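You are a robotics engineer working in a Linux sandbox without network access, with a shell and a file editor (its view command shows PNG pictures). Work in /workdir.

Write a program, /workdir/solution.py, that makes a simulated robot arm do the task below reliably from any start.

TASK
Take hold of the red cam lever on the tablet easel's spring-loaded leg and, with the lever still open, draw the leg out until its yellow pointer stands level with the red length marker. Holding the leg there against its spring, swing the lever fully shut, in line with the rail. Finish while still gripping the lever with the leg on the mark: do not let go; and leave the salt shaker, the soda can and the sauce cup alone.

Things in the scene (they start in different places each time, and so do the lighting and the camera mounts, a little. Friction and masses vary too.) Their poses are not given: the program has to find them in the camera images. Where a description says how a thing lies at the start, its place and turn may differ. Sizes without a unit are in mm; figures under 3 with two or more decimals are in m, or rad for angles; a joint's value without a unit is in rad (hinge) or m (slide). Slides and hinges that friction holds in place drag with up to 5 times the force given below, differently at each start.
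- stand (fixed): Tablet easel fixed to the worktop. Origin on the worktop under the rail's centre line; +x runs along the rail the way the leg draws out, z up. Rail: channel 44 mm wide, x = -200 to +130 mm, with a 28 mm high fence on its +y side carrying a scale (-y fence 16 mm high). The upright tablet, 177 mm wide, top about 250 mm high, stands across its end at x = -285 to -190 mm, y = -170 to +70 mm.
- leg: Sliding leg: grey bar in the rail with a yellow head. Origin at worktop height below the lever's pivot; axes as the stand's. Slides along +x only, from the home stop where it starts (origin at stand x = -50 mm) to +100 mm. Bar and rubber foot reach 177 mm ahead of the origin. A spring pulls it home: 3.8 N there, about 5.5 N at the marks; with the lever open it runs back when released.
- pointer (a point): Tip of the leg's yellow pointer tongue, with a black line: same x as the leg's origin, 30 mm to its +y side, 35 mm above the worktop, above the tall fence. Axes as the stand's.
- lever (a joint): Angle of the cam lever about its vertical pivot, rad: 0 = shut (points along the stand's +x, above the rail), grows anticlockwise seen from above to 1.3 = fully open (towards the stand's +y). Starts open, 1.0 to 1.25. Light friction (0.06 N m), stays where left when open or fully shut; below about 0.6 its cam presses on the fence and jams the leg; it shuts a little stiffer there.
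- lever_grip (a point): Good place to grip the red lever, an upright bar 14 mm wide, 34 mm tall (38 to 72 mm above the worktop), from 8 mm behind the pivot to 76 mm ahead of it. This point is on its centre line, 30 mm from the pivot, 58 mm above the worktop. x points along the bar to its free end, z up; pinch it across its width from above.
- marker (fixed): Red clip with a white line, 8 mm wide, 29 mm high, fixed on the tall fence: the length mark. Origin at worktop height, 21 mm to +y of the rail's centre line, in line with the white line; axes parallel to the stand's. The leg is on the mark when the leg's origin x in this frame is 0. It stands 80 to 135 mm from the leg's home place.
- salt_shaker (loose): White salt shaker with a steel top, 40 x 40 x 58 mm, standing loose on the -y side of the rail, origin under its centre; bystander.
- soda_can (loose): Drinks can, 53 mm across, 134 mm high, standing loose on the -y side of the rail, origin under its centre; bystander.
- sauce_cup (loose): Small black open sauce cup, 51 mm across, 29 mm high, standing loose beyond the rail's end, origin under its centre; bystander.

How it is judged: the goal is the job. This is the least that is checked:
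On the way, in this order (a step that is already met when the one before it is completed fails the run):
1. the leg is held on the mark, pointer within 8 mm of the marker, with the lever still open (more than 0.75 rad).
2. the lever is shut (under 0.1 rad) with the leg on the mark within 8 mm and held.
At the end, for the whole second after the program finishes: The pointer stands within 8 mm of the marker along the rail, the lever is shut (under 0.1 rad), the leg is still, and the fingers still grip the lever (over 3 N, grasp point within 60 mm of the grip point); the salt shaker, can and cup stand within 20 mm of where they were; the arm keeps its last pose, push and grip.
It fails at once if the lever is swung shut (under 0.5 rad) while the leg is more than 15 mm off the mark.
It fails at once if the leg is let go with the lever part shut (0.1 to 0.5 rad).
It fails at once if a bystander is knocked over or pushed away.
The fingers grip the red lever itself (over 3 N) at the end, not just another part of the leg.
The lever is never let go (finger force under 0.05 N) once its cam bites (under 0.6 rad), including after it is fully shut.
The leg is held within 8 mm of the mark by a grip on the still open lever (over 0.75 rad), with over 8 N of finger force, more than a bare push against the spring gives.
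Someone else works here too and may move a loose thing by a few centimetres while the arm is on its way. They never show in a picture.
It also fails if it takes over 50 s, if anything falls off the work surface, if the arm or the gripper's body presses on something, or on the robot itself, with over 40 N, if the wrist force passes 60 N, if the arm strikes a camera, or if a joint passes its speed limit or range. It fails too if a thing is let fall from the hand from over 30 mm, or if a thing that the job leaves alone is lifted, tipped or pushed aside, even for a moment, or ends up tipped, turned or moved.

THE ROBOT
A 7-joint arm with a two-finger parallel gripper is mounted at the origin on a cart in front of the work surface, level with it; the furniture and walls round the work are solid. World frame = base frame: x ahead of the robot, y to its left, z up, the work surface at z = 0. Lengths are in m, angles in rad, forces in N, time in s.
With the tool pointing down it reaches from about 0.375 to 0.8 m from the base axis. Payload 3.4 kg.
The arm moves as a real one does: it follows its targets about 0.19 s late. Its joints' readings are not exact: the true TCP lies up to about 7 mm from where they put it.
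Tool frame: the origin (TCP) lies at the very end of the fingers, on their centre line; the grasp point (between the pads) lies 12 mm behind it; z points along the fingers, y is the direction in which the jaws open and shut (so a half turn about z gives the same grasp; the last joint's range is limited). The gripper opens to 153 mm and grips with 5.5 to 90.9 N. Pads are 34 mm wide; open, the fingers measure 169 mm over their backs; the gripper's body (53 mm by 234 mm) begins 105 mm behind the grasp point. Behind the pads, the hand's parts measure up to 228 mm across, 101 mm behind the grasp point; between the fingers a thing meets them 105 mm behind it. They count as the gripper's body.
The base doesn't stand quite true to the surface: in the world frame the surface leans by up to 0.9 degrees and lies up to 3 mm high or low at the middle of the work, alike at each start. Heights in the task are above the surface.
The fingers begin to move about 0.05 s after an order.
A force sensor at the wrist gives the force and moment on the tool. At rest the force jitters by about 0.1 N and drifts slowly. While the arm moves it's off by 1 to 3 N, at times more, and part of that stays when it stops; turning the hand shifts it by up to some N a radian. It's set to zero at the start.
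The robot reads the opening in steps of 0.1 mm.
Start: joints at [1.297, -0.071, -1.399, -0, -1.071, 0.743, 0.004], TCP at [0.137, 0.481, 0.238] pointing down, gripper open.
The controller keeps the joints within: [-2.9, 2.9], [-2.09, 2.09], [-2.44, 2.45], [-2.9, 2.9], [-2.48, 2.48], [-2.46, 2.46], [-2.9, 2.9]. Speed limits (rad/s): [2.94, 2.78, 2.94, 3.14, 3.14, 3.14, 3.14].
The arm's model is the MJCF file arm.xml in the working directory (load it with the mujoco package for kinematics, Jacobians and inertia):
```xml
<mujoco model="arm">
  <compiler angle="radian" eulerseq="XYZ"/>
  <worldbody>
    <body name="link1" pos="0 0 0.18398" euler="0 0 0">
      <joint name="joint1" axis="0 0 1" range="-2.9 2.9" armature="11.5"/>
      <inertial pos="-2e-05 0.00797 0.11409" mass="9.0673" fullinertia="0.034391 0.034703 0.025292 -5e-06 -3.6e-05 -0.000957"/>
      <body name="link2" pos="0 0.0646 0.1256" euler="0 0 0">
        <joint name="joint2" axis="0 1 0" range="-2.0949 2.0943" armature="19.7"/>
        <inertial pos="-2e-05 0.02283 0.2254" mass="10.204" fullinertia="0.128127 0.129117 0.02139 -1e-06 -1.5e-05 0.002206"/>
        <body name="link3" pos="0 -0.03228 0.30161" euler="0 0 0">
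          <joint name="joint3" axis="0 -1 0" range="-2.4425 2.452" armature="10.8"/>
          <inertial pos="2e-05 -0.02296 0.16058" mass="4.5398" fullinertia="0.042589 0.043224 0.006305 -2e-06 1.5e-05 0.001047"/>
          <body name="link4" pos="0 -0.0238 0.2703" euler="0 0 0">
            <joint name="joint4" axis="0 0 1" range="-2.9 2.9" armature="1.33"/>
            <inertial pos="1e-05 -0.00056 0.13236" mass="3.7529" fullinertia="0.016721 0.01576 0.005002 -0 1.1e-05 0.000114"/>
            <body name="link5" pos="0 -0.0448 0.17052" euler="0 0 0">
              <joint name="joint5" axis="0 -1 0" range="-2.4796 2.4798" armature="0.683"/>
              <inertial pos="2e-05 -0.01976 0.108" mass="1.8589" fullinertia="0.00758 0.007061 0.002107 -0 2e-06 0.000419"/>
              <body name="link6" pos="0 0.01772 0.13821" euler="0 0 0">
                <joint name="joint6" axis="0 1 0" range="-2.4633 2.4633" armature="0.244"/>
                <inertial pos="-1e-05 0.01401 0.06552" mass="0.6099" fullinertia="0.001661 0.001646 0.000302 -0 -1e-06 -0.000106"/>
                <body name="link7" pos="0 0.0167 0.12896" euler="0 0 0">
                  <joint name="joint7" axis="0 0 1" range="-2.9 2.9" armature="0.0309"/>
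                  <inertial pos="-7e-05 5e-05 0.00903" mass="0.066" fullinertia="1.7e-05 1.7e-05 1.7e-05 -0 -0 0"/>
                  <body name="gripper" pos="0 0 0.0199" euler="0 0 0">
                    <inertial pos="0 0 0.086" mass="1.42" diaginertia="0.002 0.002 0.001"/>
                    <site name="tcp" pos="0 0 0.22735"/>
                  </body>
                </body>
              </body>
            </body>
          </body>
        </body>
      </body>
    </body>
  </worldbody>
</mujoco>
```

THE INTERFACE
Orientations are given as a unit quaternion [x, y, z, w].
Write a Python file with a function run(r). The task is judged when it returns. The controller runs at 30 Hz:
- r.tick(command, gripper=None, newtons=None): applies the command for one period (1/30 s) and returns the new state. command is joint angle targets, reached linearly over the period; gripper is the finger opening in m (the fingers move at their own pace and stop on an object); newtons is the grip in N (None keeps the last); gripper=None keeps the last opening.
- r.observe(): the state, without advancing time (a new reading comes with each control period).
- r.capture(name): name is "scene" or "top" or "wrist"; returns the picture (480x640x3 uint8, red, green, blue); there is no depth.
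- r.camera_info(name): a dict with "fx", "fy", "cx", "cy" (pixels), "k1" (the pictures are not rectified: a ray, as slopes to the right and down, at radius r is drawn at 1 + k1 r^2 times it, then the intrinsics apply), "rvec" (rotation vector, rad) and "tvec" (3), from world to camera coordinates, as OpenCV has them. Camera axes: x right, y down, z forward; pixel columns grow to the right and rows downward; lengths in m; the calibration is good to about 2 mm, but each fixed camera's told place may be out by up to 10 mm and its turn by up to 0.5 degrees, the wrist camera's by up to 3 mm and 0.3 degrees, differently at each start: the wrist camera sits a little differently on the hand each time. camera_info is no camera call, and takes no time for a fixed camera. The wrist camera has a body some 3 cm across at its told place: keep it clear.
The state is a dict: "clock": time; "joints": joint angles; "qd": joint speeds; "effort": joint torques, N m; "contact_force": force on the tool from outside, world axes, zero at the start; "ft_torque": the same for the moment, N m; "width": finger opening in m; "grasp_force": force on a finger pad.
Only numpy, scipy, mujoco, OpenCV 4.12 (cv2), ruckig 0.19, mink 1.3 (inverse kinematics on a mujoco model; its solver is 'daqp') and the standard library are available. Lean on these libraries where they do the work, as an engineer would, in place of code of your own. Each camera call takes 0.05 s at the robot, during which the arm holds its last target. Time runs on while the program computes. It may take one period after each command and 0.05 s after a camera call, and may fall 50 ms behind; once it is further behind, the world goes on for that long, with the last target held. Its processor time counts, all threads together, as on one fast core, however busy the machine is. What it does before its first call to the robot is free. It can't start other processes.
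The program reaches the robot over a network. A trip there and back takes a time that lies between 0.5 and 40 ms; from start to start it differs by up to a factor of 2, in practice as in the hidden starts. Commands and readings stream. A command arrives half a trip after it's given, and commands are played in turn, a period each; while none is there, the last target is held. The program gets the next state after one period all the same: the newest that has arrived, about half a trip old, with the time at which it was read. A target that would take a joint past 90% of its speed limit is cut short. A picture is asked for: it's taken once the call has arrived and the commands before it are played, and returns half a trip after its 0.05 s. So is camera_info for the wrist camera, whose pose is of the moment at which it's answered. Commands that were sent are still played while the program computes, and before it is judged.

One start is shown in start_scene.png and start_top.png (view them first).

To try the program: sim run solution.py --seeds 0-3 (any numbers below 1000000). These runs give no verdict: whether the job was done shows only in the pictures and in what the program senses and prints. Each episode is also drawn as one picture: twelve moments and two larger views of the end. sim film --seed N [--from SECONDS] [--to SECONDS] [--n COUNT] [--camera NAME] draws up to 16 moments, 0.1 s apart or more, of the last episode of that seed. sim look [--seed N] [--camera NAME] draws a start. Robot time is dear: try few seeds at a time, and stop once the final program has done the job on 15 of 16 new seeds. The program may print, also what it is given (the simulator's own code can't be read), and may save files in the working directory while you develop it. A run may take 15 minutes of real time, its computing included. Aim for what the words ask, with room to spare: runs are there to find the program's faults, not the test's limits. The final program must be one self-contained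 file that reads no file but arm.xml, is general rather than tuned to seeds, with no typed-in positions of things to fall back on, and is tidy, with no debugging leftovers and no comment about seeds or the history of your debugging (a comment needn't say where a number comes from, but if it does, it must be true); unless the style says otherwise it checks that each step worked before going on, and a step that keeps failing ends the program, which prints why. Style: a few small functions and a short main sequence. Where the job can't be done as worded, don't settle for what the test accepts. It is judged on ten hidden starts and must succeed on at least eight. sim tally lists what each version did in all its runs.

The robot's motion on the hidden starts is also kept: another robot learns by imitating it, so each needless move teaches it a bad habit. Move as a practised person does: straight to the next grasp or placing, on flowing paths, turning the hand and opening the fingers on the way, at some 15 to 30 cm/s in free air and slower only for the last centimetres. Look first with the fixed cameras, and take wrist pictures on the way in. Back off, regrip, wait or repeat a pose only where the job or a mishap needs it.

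View /workdir/start_scene.png

View /workdir/start_top.png

```bash
cd /workdir; ls -la; sim --help; sim run --help; sim look --help; sim film --help; nproc
```

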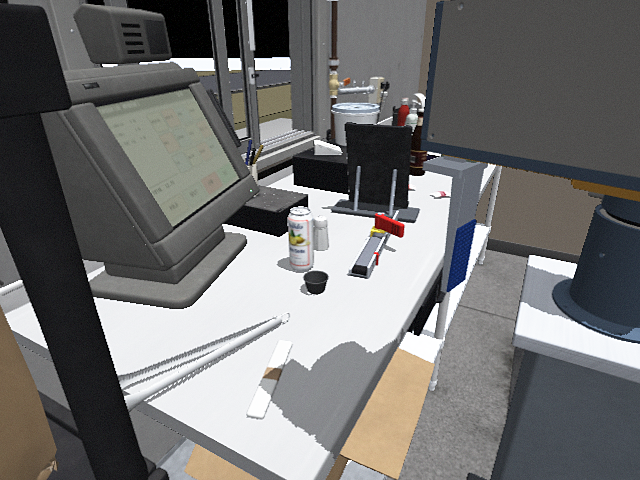

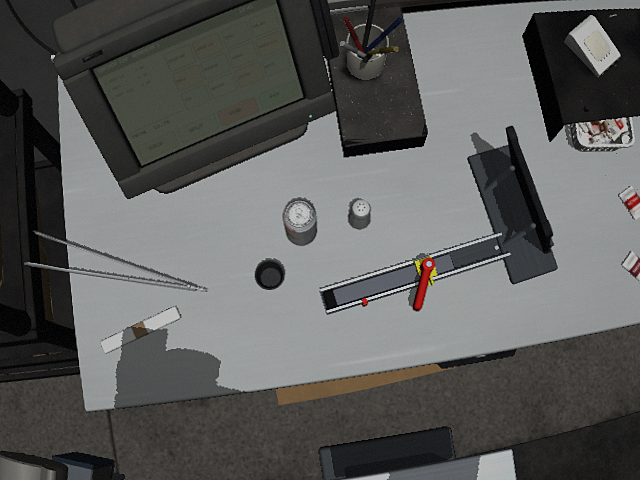

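```text
total 1028
drwxr-xr-x  3 agent agent   4096 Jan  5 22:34 .
drwxr-xr-x 23 root  root    4096 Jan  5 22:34 ..
-rw-r--r--  1 agent agent   2423 Jan  1  1970 arm.xml
drwxr-xr-x  2 agent agent   4096 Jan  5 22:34 pics
-rw-r--r--  1 agent agent 543535 Jan  1  1970 start_scene.png
-rw-r--r--  1 agent agent 491242 Jan  1  1970 start_top.png
usage: sim [-h] {run,look,film,tally} ...

positional arguments:
  {run,look,film,tally}

options:
  -h, --help            show this help message and exit
usage: sim run [-h] [--seeds SEEDS] [--film] program

positional arguments:
  program

options:
  -h, --help     show this help message and exit
  --seeds SEEDS
  --film
usage: sim look [-h] [--seed SEED] [--camera CAMERA]

options:
  -h, --help       show this help message and exit
  --seed SEED
  --camera CAMERA
usage: sim film [-h] [--seed SEED] [--from START] [--to STOP] [--n N]
                [--camera CAMERA]

options:
  -h, --help       show this help message and exit
  --seed SEED
  --from START
  --to STOP
  --n N
  --camera CAMERA
4
```

```bash
cd /workdir; for s in 1 2 3 4 5 6; do sim look --seed $s --camera top; done; sim look --seed 1 --camera wrist; sim look --seed 1; ls pics; sim tally
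```

```text
picture: /workdir/pics/look_1.png
picture: /workdir/pics/look_2.png
picture: /workdir/pics/look_3.png
picture: /workdir/pics/look_4.png
picture: /workdir/pics/look_5.png
picture: /workdir/pics/look_6.png
picture: /workdir/pics/look_7.png
picture: /workdir/pics/look_8.png
look_1.png
look_2.png
look_3.png
look_4.png
look_5.png
look_6.png
look_7.png
look_8.png
no runs yet
```

```bash
cd /workdir; python -c "
import cv2,numpy as np
I=[cv2.imread(f'pics/look_{i}.png') for i in range(1,9)]
print([i.shape for i in I])
I=[cv2.resize(i,(640,480)) for i in I]+[np.zeros((480,640,3),np.uint8)]
cv2.imwrite('m.png',np.vstack([np.hstack(I[k:k+3]) for k in (0,3,6)]))"
```

View /workdir/m.png

```text
[(480, 640, 3), (480, 640, 3), (480, 640, 3), (480, 640, 3), (480, 640, 3), (480, 640, 3), (480, 640, 3), (480, 640, 3)]
```

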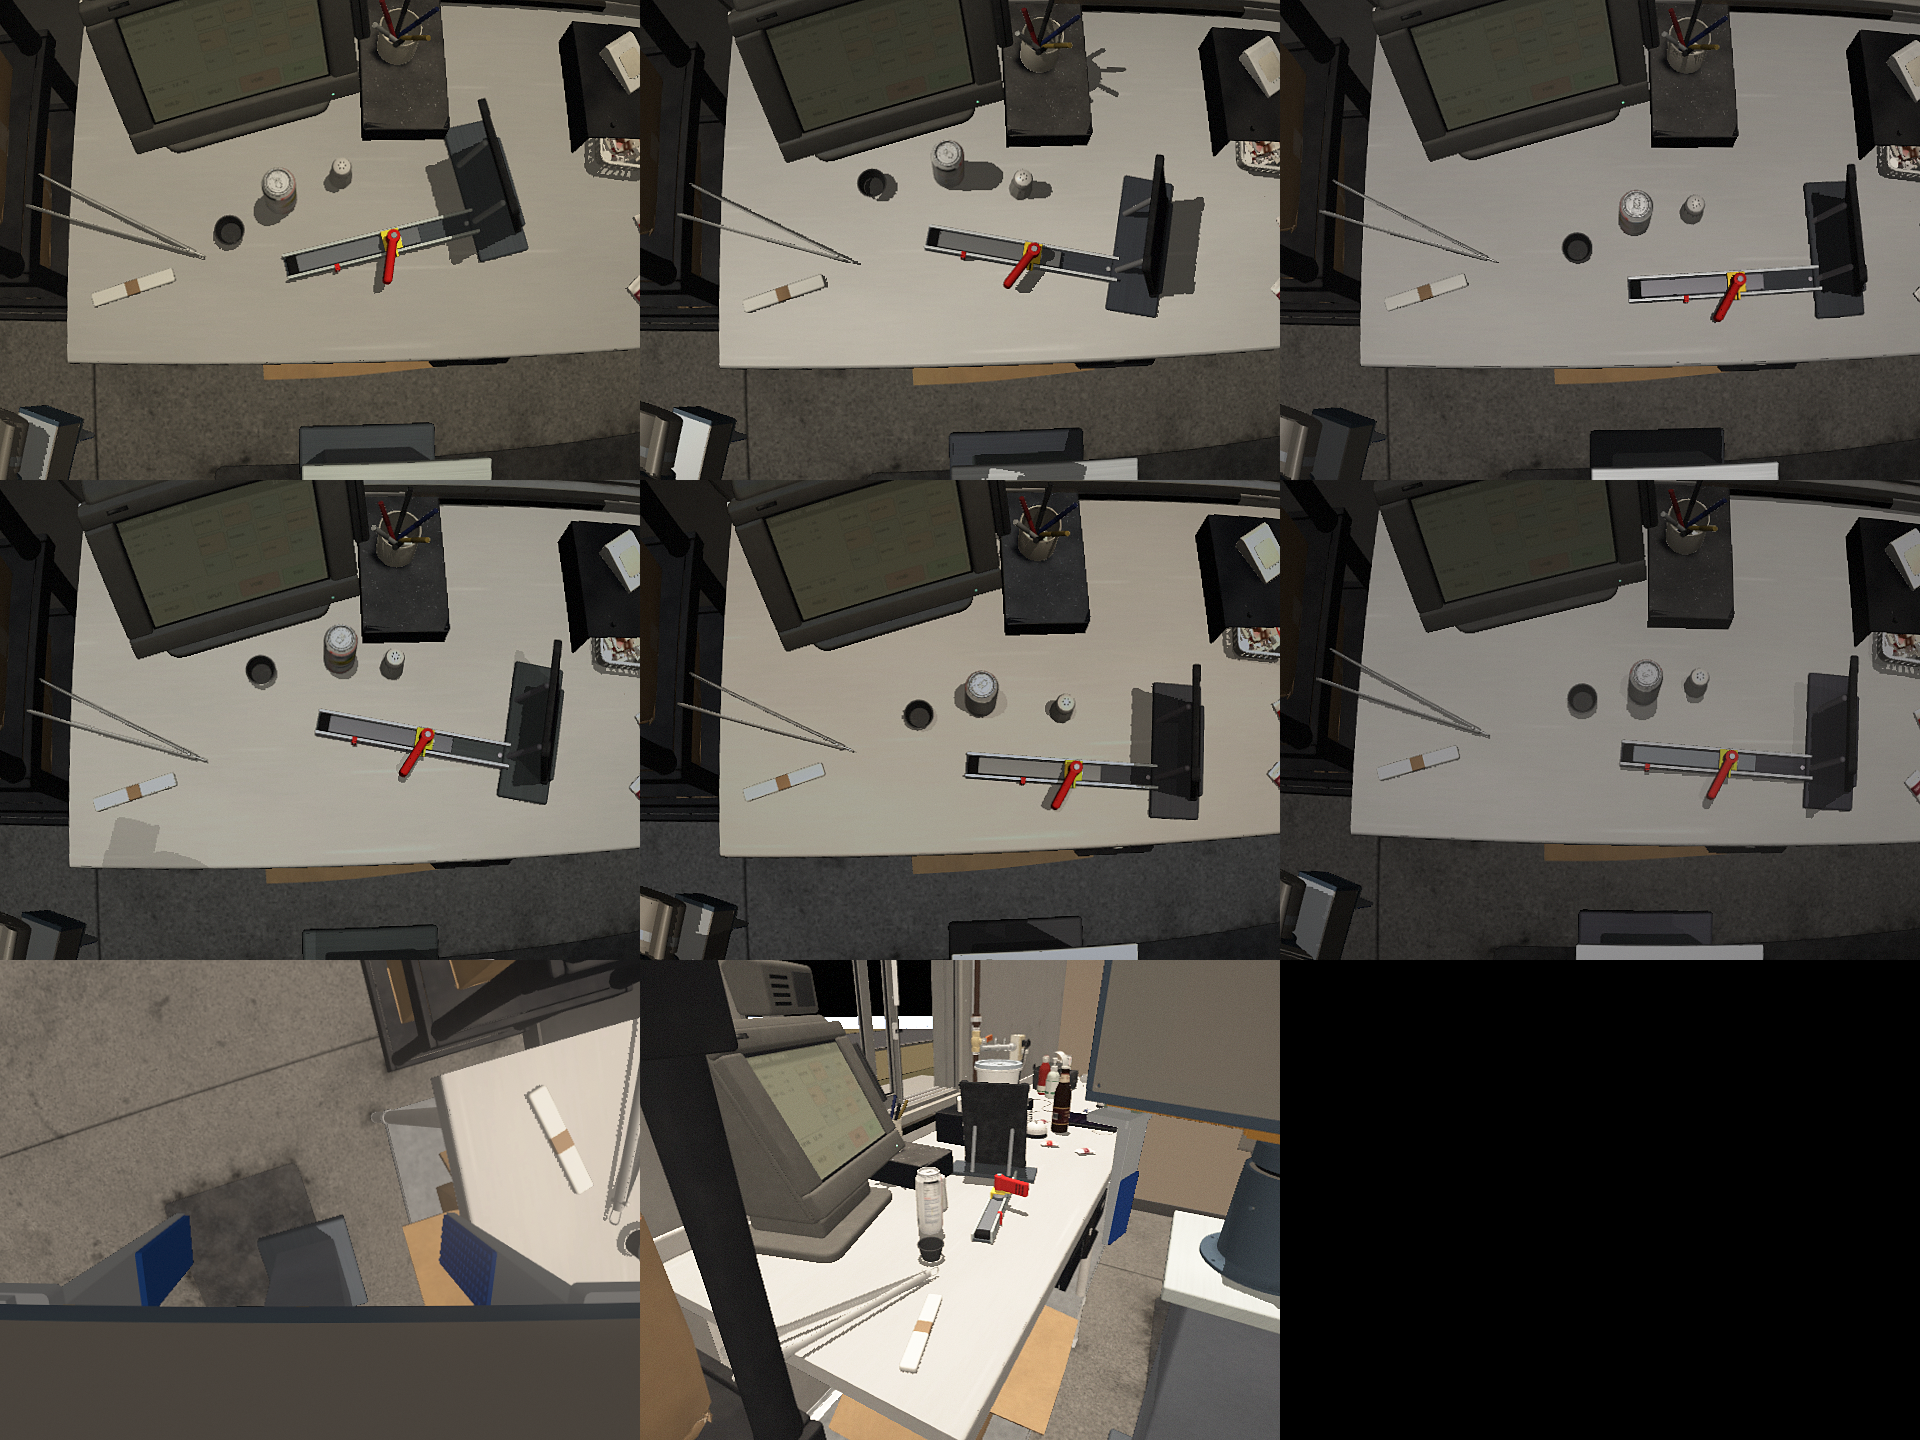

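```bash
cd /workdir; mkdir -p data; cat > probe.py <<'E'
import numpy as np, pickle, time, cv2, mujoco
def run(r):
    d={'s':r.observe()}
    for n in ('top','scene','wrist'):
        d[n]=(r.capture(n),r.camera_info(n))
        c=d[n][1]; R=cv2.Rodrigues(np.array(c['rvec'],float))[0]
        print(n,{k:np.round(v,3) for k,v in c.items()},'pos',-R.T@c['tvec']); print(R.T.round(3))
    m=mujoco.MjModel.from_xml_path('arm.xml');D=mujoco.MjData(m);D.qpos[:]=d['s']['joints'];mujoco.mj_kinematics(m,D)
    Rt=D.site_xmat[0].reshape(3,3);print(D.site_xpos,Rt.round(3));print('cam in tool',Rt.T@(-R.T@c['tvec']-D.site_xpos[0]),(Rt.T@R.T).round(3))
    print(d['s'], r.observe()['clock'])
    pickle.dump(d,open('data/p_%d.pkl'%(int(d['top'][0].sum())%100000),'wb'))
E
sim run probe.py --seeds 0-3; ls data
```

```text
seed 0: ran (1.51 s)
  peaks (forces smoothed over 0.04 s; joint_speed as a share of its limit): {'wrist_N': 0.03, 'joint_speed': 0.0}
  printed:
    top {'fx': np.float64(819.877), 'fy': np.float64(819.877), 'cx': np.float64(319.908), 'cy': np.float64(239.697), 'k1': np.float64(-0.387), 'rvec': array([ 2.12 , -2.121,  0.198]), 'tvec': array([0.146, 0.549, 1.277])} pos [0.298732   0.14172913 1.35817468]
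    [[-0.    -0.982  0.188]
     [-1.     0.001  0.003]
     [-0.003 -0.188 -0.982]]
    scene {'fx': np.float64(406.757), 'fy': np.float64(406.757), 'cx': np.float64(316.944), 'cy': np.float64(240.617), 'k1': np.float64(0.014), 'rvec': array([ 0.535, -2.418,  1.489]), 'tvec': array([0.51 , 0.099, 0.754])} pos [0.17799184 0.78577342 0.43563435]
    [[-0.901 -0.177  0.396]
     [-0.434  0.41  -0.803]
     [-0.02  -0.895 -0.446]]
    wrist {'fx': np.float64(355.805), 'fy': np.float64(355.805), 'cx': np.float64(314.695), 'cy': np.float64(236.073), 'k1': np.float64(-0.035), 'rvec': array([-2.886,  0.402,  0.048]), 'tvec': array([0.003, 0.458, 0.565])} pos [0.15483717 0.5530216  0.44647251]
    [[ 0.962 -0.266 -0.063]
     [-0.274 -0.937 -0.218]
     [-0.001  0.227 -0.974]]
    [[0.13707065 0.48075164 0.23832315]] [[-0.274 -0.962 -0.   ]
     [-0.962  0.274 -0.   ]
     [ 0.     0.    -1.   ]]
    cam in tool [-0.07427521  0.00275488 -0.20818347] [[-0.001  0.974  0.227]
     [-1.    -0.001  0.001]
     [ 0.001 -0.227  0.974]]
    {'clock': 0.0, 'joints': array([ 1.29667996e+00, -7.04908528e-02, -1.39857438e+00,  9.17916100e-05,
           -1.07124204e+00,  7.42728902e-01,  3.74208065e-03]), 'qd': array([-0.0026799 , -0.00119156, -0.00197829, -0.00016495,  0.00086351,
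            0.0038137 ,  0.00036354]), 'effort': array([-2.16629172e-01, -3.72522030e+01,  4.32965013e+01, -1.85691721e+00,
            3.29231275e+00, -1.32916268e-02,  3.52715337e-02]), 'contact_force': array([0., 0., 0.]), 'ft_torque': array([-0.00248499, -0.00160738, -0.00373782]), 'grasp_force': 0.0, 'width': 0.152852} 0.2
seed 1: ran (1.53 s)
  peaks (forces smoothed over 0.04 s; joint_speed as a share of its limit): {'wrist_N': 0.03, 'joint_speed': 0.0}
  printed:
    top {'fx': np.float64(819.877), 'fy': np.float64(819.877), 'cx': np.float64(319.908), 'cy': np.float64(239.697), 'k1': np.float64(-0.387), 'rvec': array([ 2.113, -2.154,  0.174]), 'tvec': array([0.144, 0.509, 1.284])} pos [0.29352605 0.13259003 1.35048906]
    [[-0.019 -0.986  0.165]
     [-1.     0.019  0.001]
     [-0.004 -0.164 -0.986]]
    scene {'fx': np.float64(406.757), 'fy': np.float64(406.757), 'cx': np.float64(316.944), 'cy': np.float64(240.617), 'k1': np.float64(0.014), 'rvec': array([ 0.609, -2.398,  1.471]), 'tvec': array([0.56 , 0.108, 0.742])} pos [0.19588815 0.80533288 0.43449674]
    [[-0.878 -0.213  0.429]
     [-0.479  0.399 -0.782]
     [-0.004 -0.892 -0.452]]
    wrist {'fx': np.float64(355.805), 'fy': np.float64(355.805), 'cx': np.float64(314.695), 'cy': np.float64(236.073), 'k1': np.float64(-0.035), 'rvec': array([-2.886,  0.402,  0.048]), 'tvec': array([0.003, 0.458, 0.565])} pos [0.15483953 0.5530207  0.44647422]
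    [[ 0.962 -0.266 -0.063]
     [-0.274 -0.937 -0.218]
     [-0.001  0.227 -0.974]]
    [[0.13705971 0.4807143  0.23829224]] [[-0.274 -0.962 -0.   ]
     [-0.962  0.274 -0.001]
     [ 0.001  0.    -1.   ]]
    cam in tool [-0.0742879   0.0027411  -0.20822552] [[-0.001  0.974  0.227]
     [-1.    -0.001  0.001]
     [ 0.001 -0.227  0.974]]
    {'clock': 0.0, 'joints': array([ 1.29670689e+00, -7.04661772e-02, -1.39861193e+00,  6.49905202e-05,
           -1.07123444e+00,  7.42800121e-01,  3.68886106e-03]), 'qd': array([-0.00229096, -0.0002038 ,  0.00309616,  0.00213599,  0.00119738,
            0.00179481,  0.00112554]), 'effort': array([-2.11480503e-01, -3.72138921e+01,  4.33149188e+01, -1.81131226e+00,
            3.32643969e+00,  1.42247731e-03,  3.46716867e-02]), 'contact_force': array([0., 0., 0.]), 'ft_torque': array([ 0.00368851, -0.00843915,  0.00249681]), 'grasp_force': 0.0, 'width': 0.152852} 0.225
seed 2: ran (1.54 s)
  peaks (forces smoothed over 0.04 s; joint_speed as a share of its limit): {'wrist_N': 0.03, 'joint_speed': 0.0}
  printed:
    top {'fx': np.float64(819.877), 'fy': np.float64(819.877), 'cx': np.float64(319.908), 'cy': np.float64(239.697), 'k1': np.float64(-0.387), 'rvec': array([ 2.085, -2.151,  0.185]), 'tvec': array([0.152, 0.531, 1.306])} pos [0.28345693 0.122972   1.3838218 ]
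    [[-0.03  -0.982  0.185]
     [-0.999  0.032  0.009]
     [-0.015 -0.185 -0.983]]
    scene {'fx': np.float64(406.757), 'fy': np.float64(406.757), 'cx': np.float64(316.944), 'cy': np.float64(240.617), 'k1': np.float64(0.014), 'rvec': array([ 0.599, -2.416,  1.475]), 'tvec': array([0.518, 0.11 , 0.751])} pos [0.17206635 0.7886712  0.44030354]
    [[-0.885 -0.215  0.413]
     [-0.466  0.404 -0.787]
     [ 0.003 -0.889 -0.457]]
    wrist {'fx': np.float64(355.805), 'fy': np.float64(355.805), 'cx': np.float64(314.695), 'cy': np.float64(236.073), 'k1': np.float64(-0.035), 'rvec': array([-2.886,  0.402,  0.048]), 'tvec': array([0.003, 0.458, 0.565])} pos [0.15483976 0.55302039 0.44647461]
    [[ 0.962 -0.266 -0.063]
     [-0.274 -0.937 -0.218]
     [-0.001  0.227 -0.974]]
    [[0.13702667 0.48070736 0.23829783]] [[-0.274 -0.962 -0.   ]
     [-0.962  0.274 -0.001]
     [ 0.001  0.    -1.   ]]
    cam in tool [-0.07429627  0.00271401 -0.20822284] [[-0.001  0.974  0.227]
     [-1.    -0.001  0.001]
     [ 0.001 -0.227  0.974]]
    {'clock': 0.0, 'joints': array([ 1.29674313e+00, -7.04652556e-02, -1.39859461e+00,  8.92807617e-05,
           -1.07126373e+00,  7.42821722e-01,  3.70680508e-03]), 'qd': array([ 0.00163784,  0.0008574 ,  0.00181839, -0.00210398,  0.00086904,
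            0.00043769,  0.00030338]), 'effort': array([-2.17320317e-01, -3.72490572e+01,  4.32576600e+01, -1.85733509e+00,
            3.30280846e+00, -1.06915144e-02, -6.16785865e-03]), 'contact_force': array([0., 0., 0.]), 'ft_torque': array([ 0.00092894,  0.00484634, -0.0026395 ]), 'grasp_force': 0.0, 'width': 0.152852} 0.2333
seed 3: ran (1.53 s)
  peaks (forces smoothed over 0.04 s; joint_speed as a share of its limit): {'wrist_N': 0.03, 'joint_speed': 0.0}
  printed:
    top {'fx': np.float64(819.877), 'fy': np.float64(819.877), 'cx': np.float64(319.908), 'cy': np.float64(239.697), 'k1': np.float64(-0.387), 'rvec': array([ 2.114, -2.142,  0.176]), 'tvec': array([0.138, 0.528, 1.306])} pos [0.29821455 0.12282718 1.37782648]
    [[-0.012 -0.985  0.171]
     [-1.     0.013  0.006]
     [-0.008 -0.171 -0.985]]
    scene {'fx': np.float64(406.757), 'fy': np.float64(406.757), 'cx': np.float64(316.944), 'cy': np.float64(240.617), 'k1': np.float64(0.014), 'rvec': array([ 0.627, -2.404,  1.496]), 'tvec': array([0.533, 0.133, 0.756])} pos [0.18294172 0.80122599 0.4448755 ]
    [[-0.879 -0.23   0.418]
     [-0.477  0.383 -0.791]
     [ 0.021 -0.894 -0.447]]
    wrist {'fx': np.float64(355.805), 'fy': np.float64(355.805), 'cx': np.float64(314.695), 'cy': np.float64(236.073), 'k1': np.float64(-0.035), 'rvec': array([-2.886,  0.402,  0.048]), 'tvec': array([0.003, 0.458, 0.565])} pos [0.15483751 0.55302065 0.44647382]
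    [[ 0.962 -0.266 -0.063]
     [-0.274 -0.937 -0.218]
     [-0.001  0.227 -0.974]]
    [[0.13705016 0.48073719 0.23829237]] [[-0.274 -0.962 -0.   ]
     [-0.962  0.274 -0.   ]
     [ 0.001  0.    -1.   ]]
    cam in tool [-0.07427718  0.00273273 -0.2082216 ] [[-0.001  0.974  0.227]
     [-1.    -0.001  0.001]
     [ 0.001 -0.227  0.974]]
    {'clock': 0.0, 'joints': array([ 1.29671702e+00, -7.04701003e-02, -1.39862150e+00,  8.62209027e-05,
           -1.07119820e+00,  7.42785934e-01,  3.71529536e-03]), 'qd': array([ 2.49491354e-04,  1.38233495e-03, -3.00425503e-04, -1.48471038e-03,
           -4.19545391e-04, -1.84240731e-03, -4.34742524e-05]), 'effort': array([-1.78424677e-01, -3.72326971e+01,  4.32776617e+01, -1.89232271e+00,
            3.30181244e+00,  1.15451453e-02,  4.26673540e-02]), 'contact_force': array([0., 0., 0.]), 'ft_torque': array([-0.00245487, -0.00341271, -0.00521862]), 'grasp_force': 0.0, 'width': 0.152852} 0.225
4 run
p_25634.pkl
p_379.pkl
p_48241.pkl
p_62268.pkl
```

```bash
cd /workdir; cat > v.py <<'E'
import pickle,glob,cv2,numpy as np
out=[]
for f in sorted(glob.glob('data/p_*')):
    d=pickle.load(open(f,'rb')); im,c=d['top']
    xs=np.arange(.72,.36,-.0005);ys=np.arange(.3,-.25,-.0005)
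    X,Y=np.meshgrid(xs,ys,indexing='ij');P=np.stack([X,Y,X*0+.03],-1).reshape(-1,3)
    K=np.array([[c['fx'],0,c['cx']],[0,c['fy'],c['cy']],[0,0,1]])
    R=cv2.Rodrigues(np.array(c['rvec']))[0];p=P@R.T+c['tvec'];p=p[:,:2]/p[:,2:];p*=1+c['k1']*(p**2).sum(1,keepdims=True)
    uv=(p*c['fx']+[c['cx'],c['cy']]).reshape(*X.shape,2).astype('f')
    out.append(cv2.remap(im,uv,None,cv2.INTER_CUBIC)[...,::-1])
cv2.imwrite('m.png',np.vstack([np.hstack(out[:2]),np.hstack(out[2:])]))
E
python v.py
```

View /workdir/m.png

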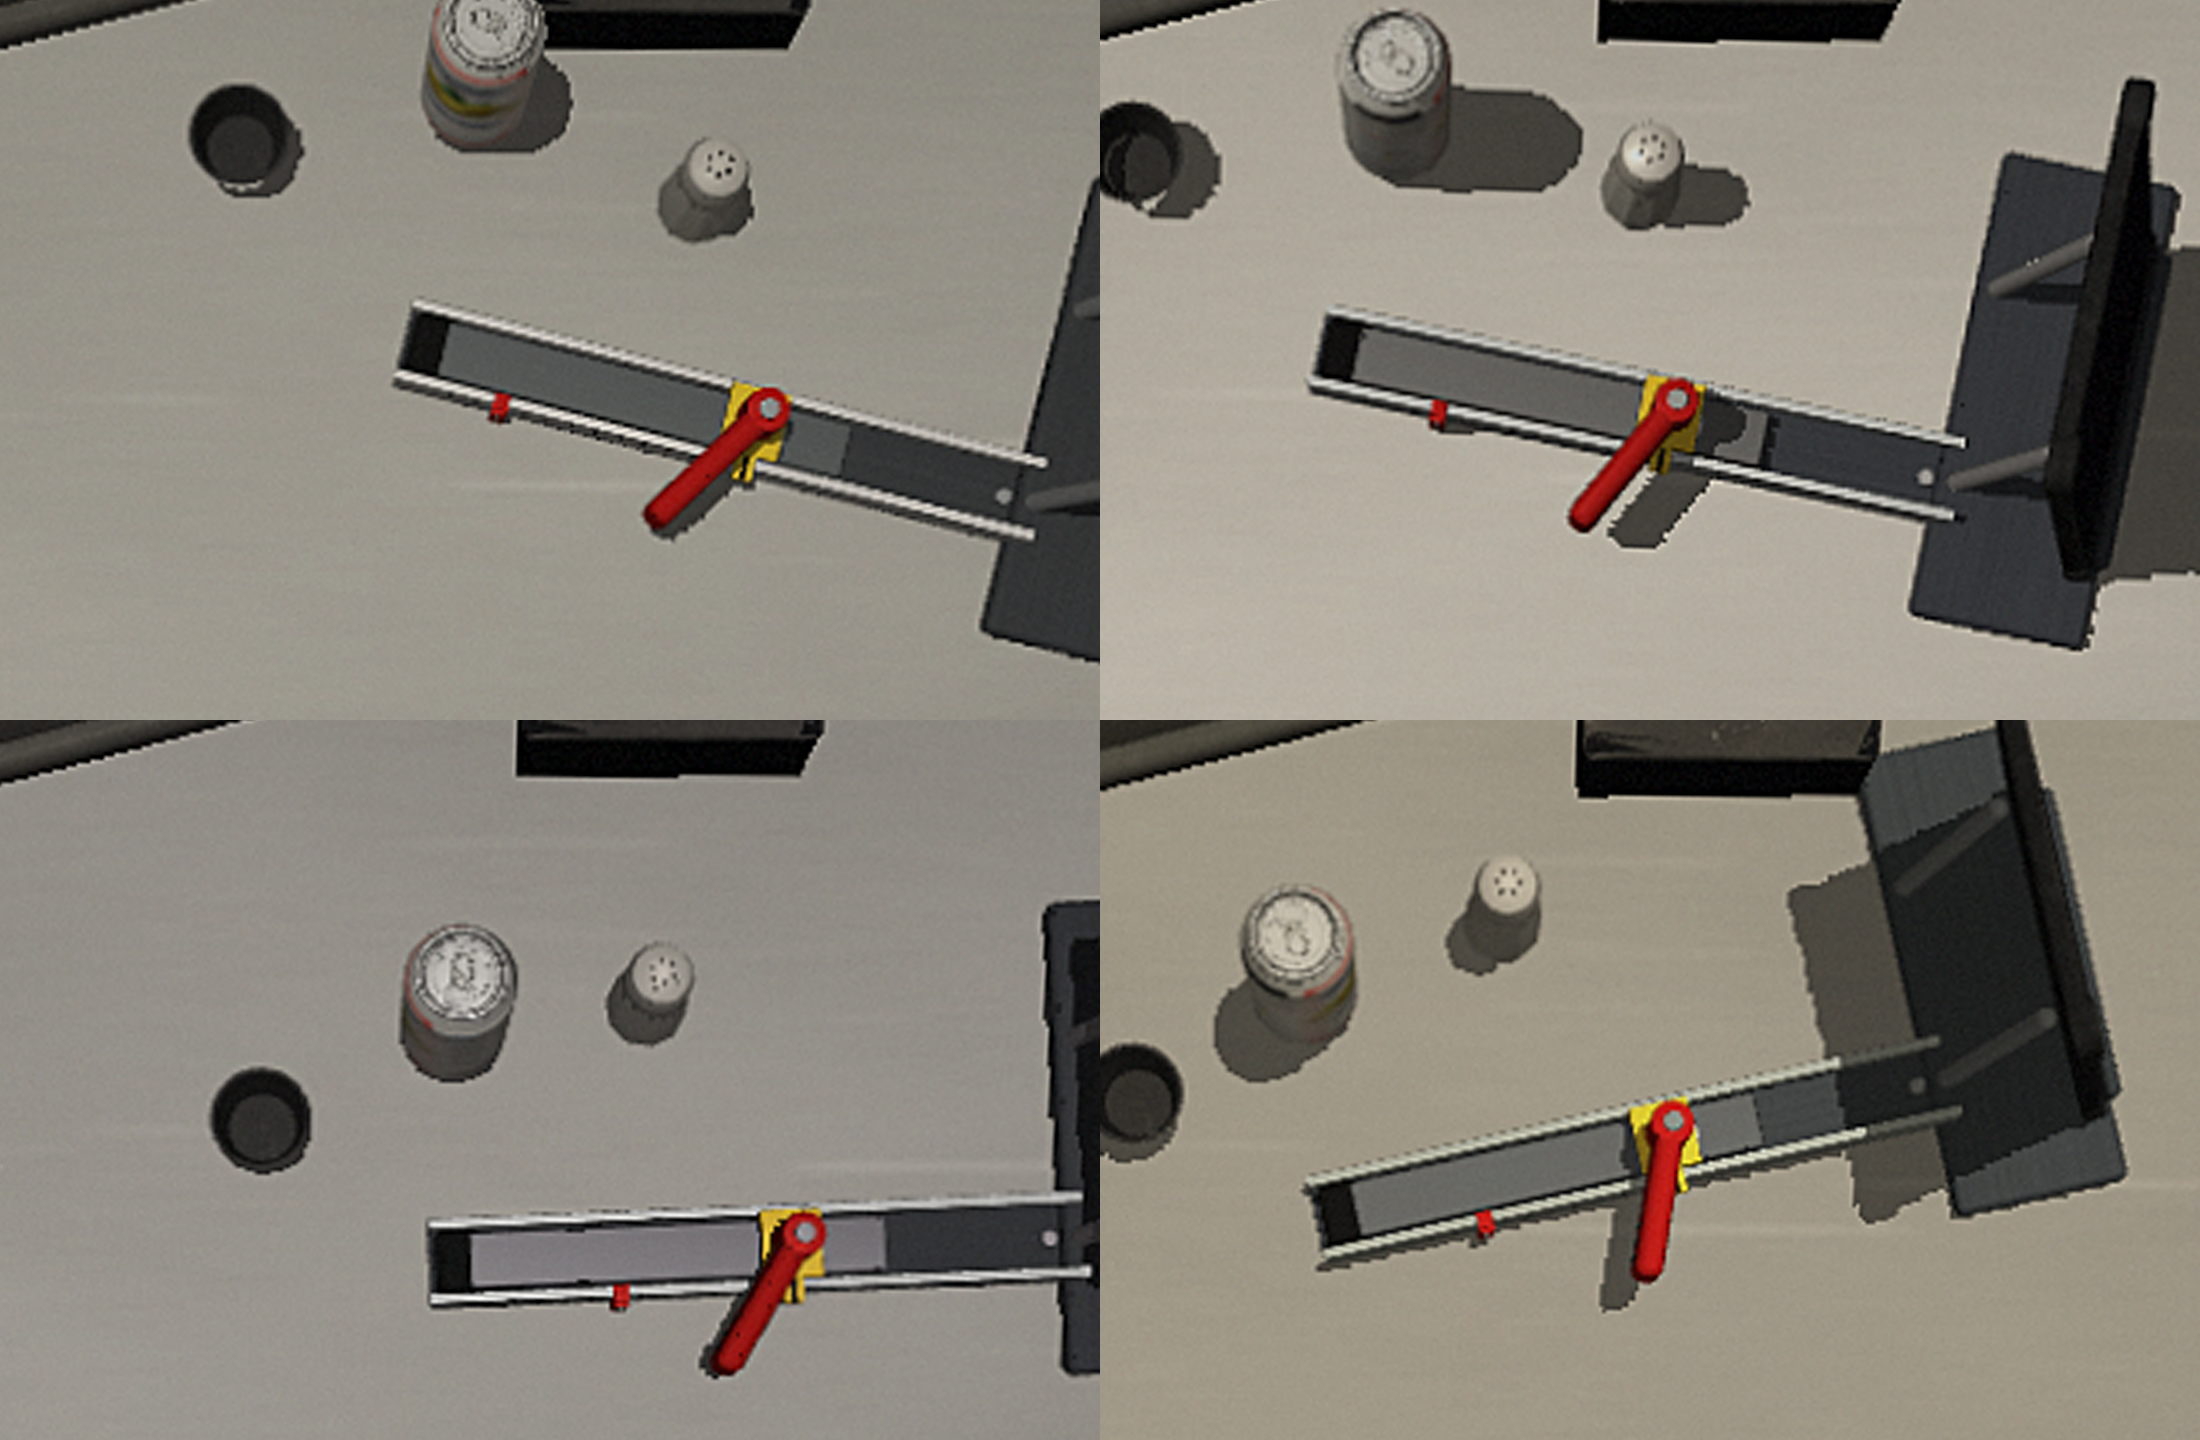

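```bash
cd /workdir; cat > v.py <<'E'
import pickle,glob,cv2,numpy as np,mujoco
out=[]
m=mujoco.MjModel.from_xml_path('arm.xml');D=mujoco.MjData(m)
for f in sorted(glob.glob('data/p_*')):
    d=pickle.load(open(f,'rb')); im,c=d['wrist']
    D.qpos[:]=d['s']['joints'];mujoco.mj_kinematics(m,D);Rt=D.site_xmat[0].reshape(3,3)
    w=d['s']['width']/2
    P=np.array([[x,y,z] for x in(-.017,.017) for y in (-w,w) for z in (0,-.05)])@Rt.T+D.site_xpos[0]
    R=cv2.Rodrigues(np.array(c['rvec']))[0];p=P@R.T+c['tvec'];p=p[:,:2]/p[:,2:];p*=1+c['k1']*(p**2).sum(1,keepdims=True)
    uv=(p*c['fx']+[c['cx'],c['cy']])
    b=cv2.resize(im[...,::-1],None,fx=5,fy=5,interpolation=cv2.INTER_NEAREST)
    for u in uv: cv2.circle(b,tuple(int(k) for k in (u+.5)*5),3,(0,255,0),-1)
    out.append(np.hstack([b[1200:1800,600:1050],b[1200:1800,2100:2550]]))
cv2.imwrite('m.png',np.vstack([np.hstack(out[:2]),np.hstack(out[2:])]))
E
python v.py
```

View /workdir/m.png

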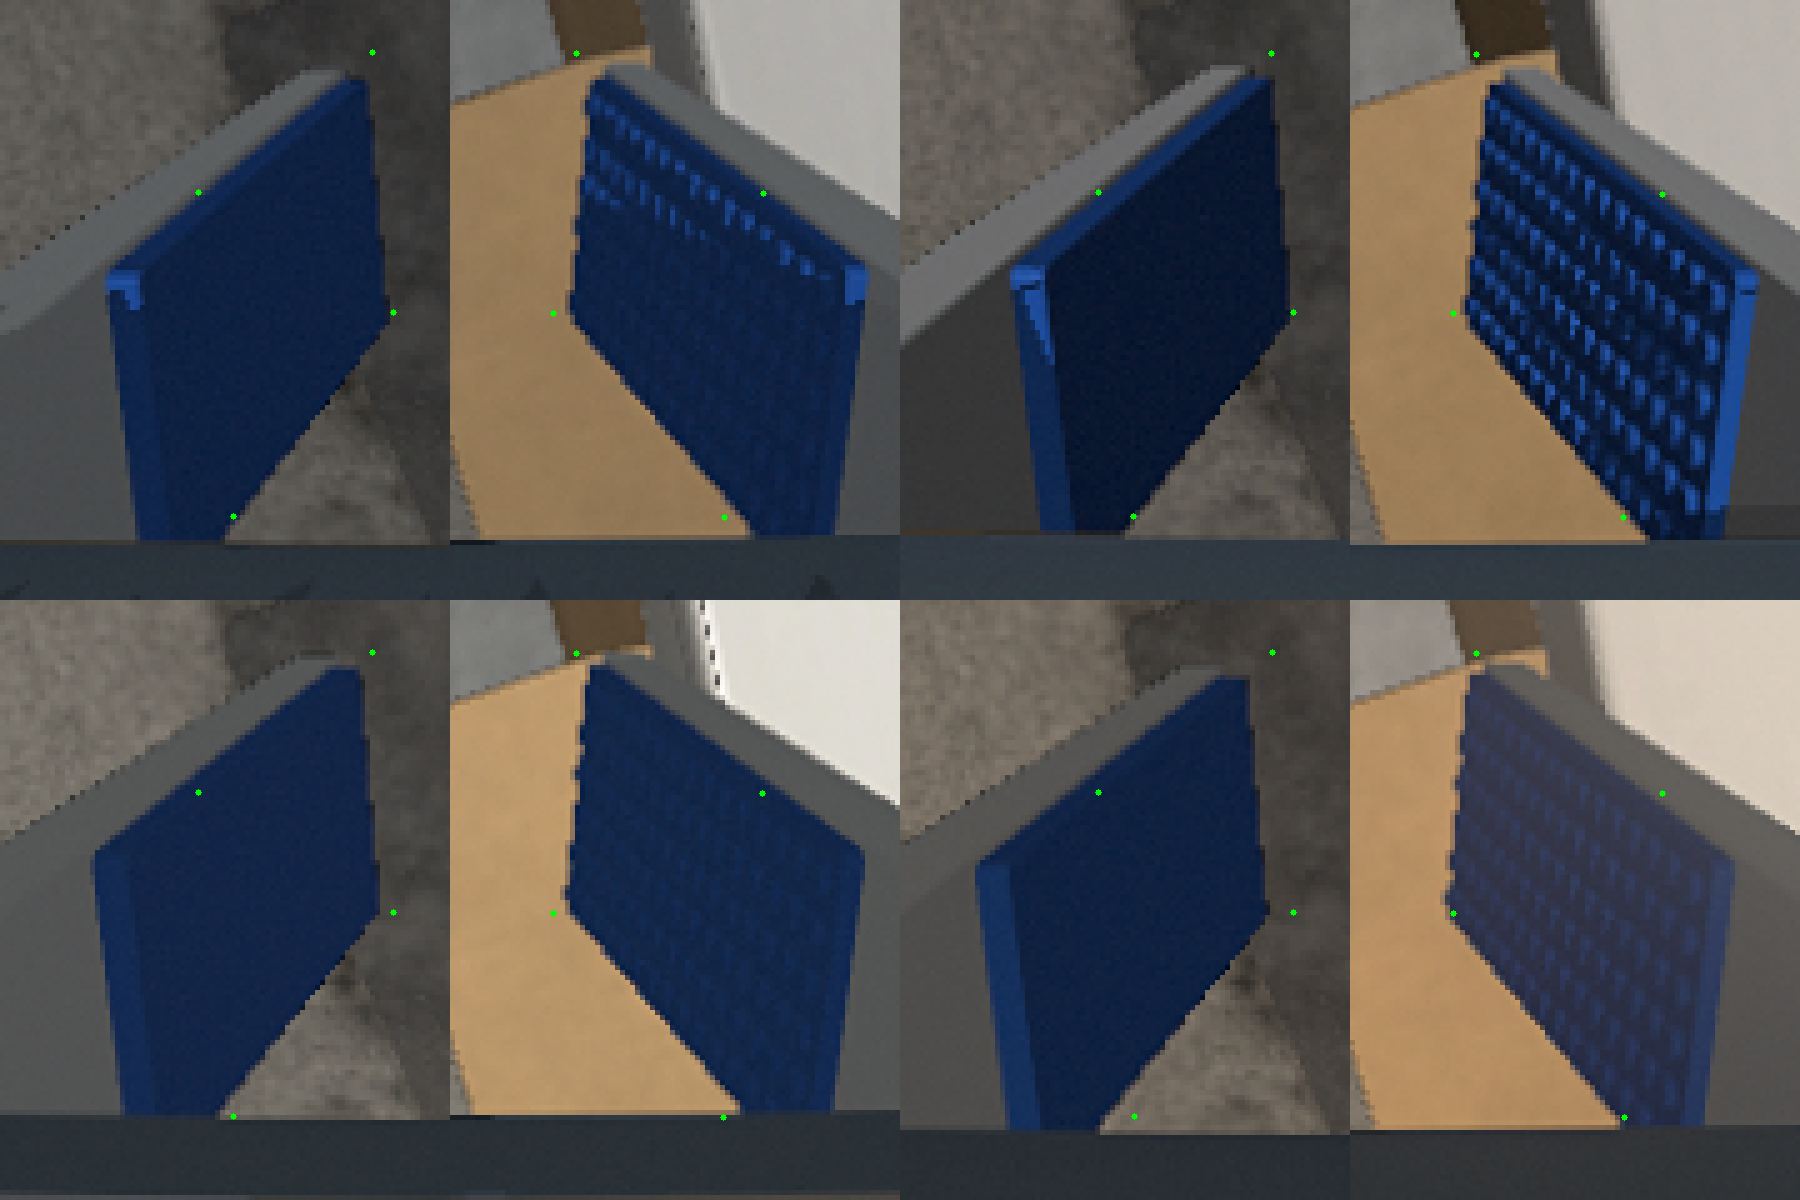

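```bash
cd /workdir; cat > solution.py <<'E'
"""Draw the easel's leg out to the marker by its cam lever, shut the lever and keep hold of it.

A hand pose is [x, y, z, yaw] of the TCP with the fingers pointing down. The hand's x axis is
laid along the lever, which puts the wrist camera over the pivot.
"""
from dataclasses import dataclass, replace

import cv2
import mink
import mujoco
import numpy as np
import ruckig
from scipy import ndimage

PERIOD = 1 / 30

# The easel, m.
LEVER_TOP, LEVER_MIDDLE, LEVER_LENGTH = 0.072, 0.055, 0.076
FENCE_TOP, MARKER_SIDE = 0.028, 0.021
PIN_RADIUS = 0.005

# The grasp, m and N.
GRIP_RADIUS, FINGERTIP_HEIGHT = 0.030, 0.048
OPENING, GRIP_FORCE = 0.055, 40.0
FORCE_LIMIT = 40.0


class StepFailed(Exception):
    """A step did not work; the message says why."""


@dataclass
class Easel:
    pivot: np.ndarray  # world x, y of the lever's pivot with the leg at home
    rail: float        # world heading of the rail
    lever: float       # lever angle, from the rail
    travel: float      # distance from home to the mark


def unit(angle):
    return np.array([np.cos(angle), np.sin(angle)])


def heading(vector):
    return np.arctan2(vector[1], vector[0])


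def wrap(angle):
    return (angle + np.pi) % (2 * np.pi) - np.pi


def require(condition, reason):
    if not condition:
        raise StepFailed(reason)


# ---------------------------------------------------------------- seeing

def camera_pose(info):
    """Camera-to-world transform from a camera_info dict."""
    turn = mink.SO3.exp(np.asarray(info["rvec"], float))
    return mink.SE3.from_rotation_and_translation(turn, np.asarray(info["tvec"], float)).inverse()


class View:
    """A picture, with the lens and the pose it was taken with."""

    def __init__(self, picture, lens, pose):
        self.picture = picture.astype(np.float32)
        self.focal = np.array([lens["fx"], lens["fy"]])
        self.centre = np.array([lens["cx"], lens["cy"]])
        self.k1 = lens["k1"]
        self.axes, self.origin = pose.rotation().as_matrix(), pose.translation()

    def to_plane(self, pixels, height):
        """World x, y where the rays of the pixels (column, row) come down to a height."""
        drawn = slopes = (np.reshape(pixels, (-1, 2)) - self.centre) / self.focal
        for _ in range(6):
            slopes = drawn / (1 + self.k1 * np.sum(slopes ** 2, axis=1, keepdims=True))
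        rays = np.c_[slopes, np.ones(len(slopes))] @ self.axes.T
        return self.origin[:2] + rays[:, :2] * (height - self.origin[2]) / rays[:, 2:]

    def brightness(self, grid, height):
        """Brightness on a grid of world x, y at a height."""
        rays = (np.insert(grid, 2, height, axis=2) - self.origin) @ self.axes
        slopes = rays[..., :2] / rays[..., 2:]
        slopes *= 1 + self.k1 * np.sum(slopes ** 2, axis=2, keepdims=True)
        pixels = (slopes * self.focal + self.centre).astype(np.float32)
        return cv2.remap(self.picture, pixels, None, cv2.INTER_LINEAR).mean(axis=2)

    def red_patches(self):
        """Masks of the red patches, the largest first."""
        red, green, blue = cv2.split(self.picture)
        mask = red > 1.7 * np.maximum(green, blue) + 12
        count, labels, stats, _ = cv2.connectedComponentsWithStats(mask.astype(np.uint8))
        area = stats[:, cv2.CC_STAT_AREA]
        return [labels == i for i in sorted(range(1, count), key=lambda i: -area[i]) if area[i] >= 10]

    def yellow(self):
        red, green, blue = cv2.split(self.picture)
        return (np.minimum(red, green) > 1.7 * blue + 20) & (green > 0.65 * red)


def pixels_of(mask):
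    return cv2.findNonZero(mask.astype(np.uint8))


def find_lever(view):
    """Pivot and heading of the lever: a red bar on the yellow head, with a grey pin in its hub."""
    by_yellow = cv2.dilate(view.yellow().astype(np.uint8), np.ones((7, 7), np.uint8)) > 0
    for patch in view.red_patches():
        if not (patch & by_yellow).any():
            continue
        outlines, tree = cv2.findContours(patch.astype(np.uint8), cv2.RETR_CCOMP, cv2.CHAIN_APPROX_NONE)
        holes = [outline for outline, node in zip(outlines, tree[0]) if node[3] >= 0]
        for hole in sorted(holes, key=cv2.contourArea, reverse=True):
            rim = view.to_plane(hole, LEVER_TOP)
            pivot = rim.mean(axis=0)
            is_pin = np.all(np.abs(np.linalg.norm(rim - pivot, axis=1) - PIN_RADIUS) < 0.003)
            bar = view.to_plane(pixels_of(patch), LEVER_MIDDLE) - pivot
            if is_pin and np.linalg.norm(bar, axis=1).max() > LEVER_LENGTH / 2:
                along = np.linalg.eigh(np.cov(bar.T))[1][:, 1]
                return pivot, heading(along * np.sign(along @ bar.mean(axis=0)))
    raise StepFailed("the lever is not to be seen")


def find_marker(view, pivot, lever_heading):
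    """World x, y of the marker: the red patch that lies where the open lever's rail can run."""
    for patch in view.red_patches():
        marker = view.to_plane(pixels_of(patch).mean(axis=0), FENCE_TOP)[0]
        bearing = wrap(lever_heading - heading(marker - pivot))
        if 0.070 < np.linalg.norm(marker - pivot) < 0.150 and 0.55 < bearing < 1.3:
            return marker
    raise StepFailed("the marker is not to be seen")


def find_rail(view, pivot, guess):
    """Heading near the guess along which the rail's edges line up most sharply."""
    along, across = np.meshgrid(np.arange(-0.130, 0.170, 0.004), np.arange(-0.030, 0.030, 0.001))

    def sharpness(angle):
        grid = pivot + along[..., None] * unit(angle) + across[..., None] * unit(angle + np.pi / 2)
        return np.sum(np.diff(view.brightness(grid, FENCE_TOP).mean(axis=1)) ** 2)

    for step in (0.015, 0.003):
        guess = max(guess + step * np.arange(-4, 5), key=sharpness)
    return guess


def survey(view):
    """Measure the untouched easel in one picture."""
    pivot, lever_heading = find_lever(view)
    to_marker = find_marker(view, pivot, lever_heading) - pivot
    rail = find_rail(view, pivot, heading(to_marker) - np.arcsin(MARKER_SIDE / np.linalg.norm(to_marker)))
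    return Easel(pivot, rail, wrap(lever_heading - rail), to_marker @ unit(rail))


# ---------------------------------------------------------------- moving

class Arm:
    """Streams hand poses to the robot and keeps its latest state."""

    def __init__(self, r):
        model = mujoco.MjModel.from_xml_path("arm.xml")
        self.planned, self.sensed = mink.Configuration(model), mink.Configuration(model)
        self.task = mink.FrameTask("tcp", "site", position_cost=1.0, orientation_cost=0.5)
        self.limits = [mink.ConfigurationLimit(model, min_distance_from_limits=0.05)]
        self.r, self.state = r, r.observe()
        self.planned.update(self.state["joints"])
        tool = self.tool(self.state["joints"])
        self.pose = np.append(tool.translation(), heading(tool.rotation().as_matrix()[:, 0]))
        self.lens = r.camera_info("wrist")
        self.camera_mount = tool.inverse() @ camera_pose(self.lens)
        self.force_zero = np.zeros(3)

    def tool(self, joints):
        self.sensed.update(joints)
        return self.sensed.get_transform_frame_to_world("tcp", "site")

    def force(self):
        return self.state["contact_force"] - self.force_zero

    def step(self, pose, opening=None):
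        """Command a hand pose for one period."""
        turn = mink.SO3.from_rpy_radians(np.pi, 0.0, pose[3])
        self.task.set_target(mink.SE3.from_rotation_and_translation(turn, pose[:3]))
        for _ in range(2):
            speeds = mink.solve_ik(self.planned, [self.task], PERIOD, "daqp", damping=1e-5, limits=self.limits)
            self.planned.integrate_inplace(speeds, PERIOD)
        self.pose = np.array(pose)
        self.state = self.r.tick(self.planned.q, opening, GRIP_FORCE)

    def look(self):
        """Take a wrist picture, posed halfway between the readings before and after it."""
        before = self.state["joints"]
        picture = self.r.capture("wrist")
        self.state = self.r.observe()
        return View(picture, self.lens, self.tool((before + self.state["joints"]) / 2) @ self.camera_mount)


def stroke(distance, speed, acceleration):
    """Shares (0 to 1) of a smooth move from rest to rest, one for each period."""
    move, trajectory = ruckig.InputParameter(1), ruckig.Trajectory(1)
    move.current_position, move.target_position = [0.0], [distance]
    move.max_velocity, move.max_acceleration, move.max_jerk = [speed], [acceleration], [5 * acceleration]
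    ruckig.Ruckig(1).calculate(move, trajectory)
    times = np.linspace(0, trajectory.duration, int(trajectory.duration / PERIOD) + 2)[1:]
    return np.array([trajectory.at_time(t)[0][0] for t in times]) / distance


def grip_pose(easel, drawn, lever):
    """Hand pose on the lever with the leg drawn out so far and the lever at that angle."""
    yaw = easel.rail + lever
    return np.r_[easel.pivot + drawn * unit(easel.rail) + GRIP_RADIUS * unit(yaw), FINGERTIP_HEIGHT, yaw]


def swoop(offset):
    """Shares of a pose offset, a row for each period: across and round, blending into straight down."""
    across = np.r_[stroke(np.linalg.norm(offset[:2]), 0.28, 0.6), np.ones(15)]
    down = stroke(abs(offset[2]), 0.16, 0.3)
    count = max(len(across), len(down))
    across, down = (np.pad(shares, (count - len(shares), 0)) for shares in (across, down))
    return np.c_[across, across, down, across]


def lead(arm, easel, drawn, lever, opening=None):
    """Lead the lever for one period, letting the pivot's estimate give way to the rail's side force."""
    force, side = arm.force(), unit(easel.rail + np.pi / 2)
    require(np.linalg.norm(force) < FORCE_LIMIT, f"the easel resists with {np.linalg.norm(force):.0f} N")
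    push = force[:2] @ side
    easel.pivot = easel.pivot + side * (push - np.clip(push, -2.0, 2.0)) * 2e-4 * PERIOD
    arm.step(grip_pose(easel, drawn, lever), opening)


def settle(arm, easel, drawn, lever):
    """Let the arm catch up with its target."""
    for _ in range(8):
        lead(arm, easel, drawn, lever)


# ---------------------------------------------------------------- the job

def reach(arm, rough):
    """Bring the open fingers round the lever, correcting the aim by a wrist picture on the way."""
    def offset_to(easel):
        offset = grip_pose(easel, 0.0, easel.lever) - start
        return np.append(offset[:3], wrap(offset[3]))

    start, easel = arm.pose, rough
    offset = offset_to(rough)
    look_ranges = [0.10, 0.07, 0.04]
    for shares in swoop(offset):
        offset += 0.2 * (offset_to(easel) - offset)
        arm.step(start + shares * offset, OPENING)
        require(np.linalg.norm(arm.force()) < 15, "the hand met something on its way to the lever")
        if easel is rough and (1 - shares[0]) * np.linalg.norm(offset[:2]) < look_ranges[0]:
            look_ranges.pop(0)
            try:
                easel = replace(survey(arm.look()), travel=rough.travel)
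            except StepFailed as failure:
                require(look_ranges, f"{failure} from the wrist")
    return easel


def take_hold(arm, easel):
    arm.force_zero = arm.state["contact_force"]
    for _ in range(60):
        lead(arm, easel, 0.0, easel.lever, opening=0.0)
        if arm.state["grasp_force"] > 0.7 * GRIP_FORCE:
            break
    check_grip(arm)


def check_grip(arm):
    width, force = arm.state["width"], arm.state["grasp_force"]
    require(0.010 < width < 0.019 and force > GRIP_FORCE / 3,
            f"the fingers do not hold the lever ({1000 * width:.1f} mm apart, {force:.0f} N)")


def draw_leg(arm, easel):
    for share in stroke(easel.travel, 0.15, 0.4):
        lead(arm, easel, share * easel.travel, easel.lever)
    settle(arm, easel, easel.travel, easel.lever)
    check_grip(arm)
    arm.look()


def shut_lever(arm, easel):
    for share in stroke(easel.lever, 1.1, 2.5):
        lead(arm, easel, easel.travel, (1 - share) * easel.lever)
    settle(arm, easel, easel.travel, 0.0)
    check_grip(arm)
    arm.look()


def run(r):
    arm = Arm(r)
    try:
        info = r.camera_info("top")
        easel = reach(arm, survey(View(r.capture("top"), info, camera_pose(info))))
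        take_hold(arm, easel)
        arm.look()
        draw_leg(arm, easel)
        shut_lever(arm, easel)
    except StepFailed as failure:
        print(f"Stopped: {failure}.")
E
cat > harness.txt <<'E'

# ---- development harness
import pickle as _pk
_run = run
class _Spy:
    def __init__(s, r): s.r=r; s.ticks=[]; s.pics=[]; s.info={}
    def tick(s,q,g=None,n=None):
        st=s.r.tick(q,g,n); s.ticks.append((np.array(q),g,st)); return st
    def observe(s): return s.r.observe()
    def camera_info(s,n):
        s.info[n]=(s.r.camera_info(n),s.r.observe()); return s.info[n][0]
    def capture(s,n):
        a=s.r.observe(); p=s.r.capture(n); s.pics.append((n,p,a,s.r.observe(),len(s.ticks))); return p
def run(r):
    s=_Spy(r)
    try: _run(s)
    finally:
        s.capture('scene'); s.camera_info('scene')
        name='data/r_%05d.pkl'%(int(abs(s.info['top'][0]['tvec']).sum()*1e7)%100000)
        print(name); _pk.dump((s.ticks,s.pics,s.info),open(name,'wb'))
E
cat > off.py <<'E'
import pickle,glob,time
from solution import *
for f in sorted(glob.glob('data/p_*')):
    d=pickle.load(open(f,'rb')); im,c=d['top']
    t=time.process_time();e=survey(View(im,c,camera_pose(c)));print(e,time.process_time()-t)
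    class R:
        Q=[]
        def observe(s):return d['s']
        def camera_info(s,n):return d[n][1]
        def tick(s,q,*a): s.Q.append(q);return d['s']
    a=Arm(R());st=a.pose;o=grip_pose(e,0,e.lever)-st;o[3]=wrap(o[3])
    S=swoop(o);t=time.process_time()
    for s in S:a.step(st+s*o)
    print(len(S),(time.process_time()-t)/len(S),a.planned.q.round(2),np.abs(np.diff(R.Q,axis=0)).max(0).round(3)*30)
    for s in np.linspace(0,1,50):a.step(grip_pose(e,s*e.travel,e.lever*(1-s)))
    print(a.planned.q.round(2),a.tool(a.planned.q).translation()-a.pose[:3])
print(np.c_[(1-S[:,0])*np.linalg.norm(o[:2]),st[2]+S[:,2]*o[2]][40::3].round(3))
E
python off.py
```

```text
Easel(pivot=array([ 0.50912402, -0.07729929]), rail=np.float64(1.3206286317139813), lever=np.float64(1.0133208849232567), travel=np.float64(0.12526519439960626)) 0.049063108999999994
104 0.0001647566346153847 [-0.11 -0.02 -1.74  0.   -0.97  0.46  0.7 ] [0.75 0.48 0.36 0.   0.3  0.18 0.39]
[ 0.14  0.15 -1.56 -0.   -0.89  0.53  1.96] [-5.98897731e-09 -4.71074776e-10 -1.20977851e-09]
Easel(pivot=array([0.51323551, 0.01473054]), rail=np.float64(1.3624493221862382), lever=np.float64(1.084370922560959), travel=np.float64(0.1138612232162961)) 0.022826308000000184
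97 0.00015679327835051718 [ 0.07 -0.02 -1.74  0.   -0.97  0.46  0.77] [0.69 0.39 0.3  0.   0.27 0.18 0.42]
[ 0.28  0.19 -1.53 -0.   -0.88  0.55  2.06] [-5.28527921e-09 -1.01712799e-09 -9.75487899e-10]
Easel(pivot=array([ 0.45872155, -0.09524766]), rail=np.float64(1.6129620099407902), lever=np.float64(0.9998962520541683), travel=np.float64(0.08602075646702084)) 0.028668474000000055
103 0.00015004114563106806 [-0.18 -0.18 -1.87  0.   -1.03  0.42  0.35] [0.81 0.51 0.39 0.   0.3  0.18 0.33]
[ 0.05 -0.13 -1.84 -0.   -1.01  0.43  1.58] [-4.06649009e-09  1.68631931e-10 -6.75079173e-10]
Easel(pivot=array([0.51273304, 0.01744017]), rail=np.float64(1.7933977132252084), lever=np.float64(1.1865056941201626), travel=np.float64(0.09752069789266882)) 0.018900947999999973
97 0.00016112760824742354 [ 0.05 -0.04 -1.76  0.   -0.98  0.45  0.21] [0.69 0.39 0.3  0.   0.27 0.18 0.18]
[ 0.29  0.02 -1.7  -0.   -0.95  0.48  1.64] [-5.28105859e-09 -1.25376057e-09 -1.13891287e-09]
[[0.287 0.238]
 [0.259 0.237]
 [0.232 0.234]
 [0.204 0.227]
 [0.176 0.218]
 [0.148 0.206]
 [0.12  0.191]
 [0.092 0.175]
 [0.065 0.159]
 [0.041 0.143]
 [0.022 0.127]
 [0.009 0.111]
 [0.002 0.095]
 [0.    0.081]
 [0.    0.068]
 [0.    0.059]
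 [0.    0.053]
 [0.    0.049]
 [0.    0.048]]
```

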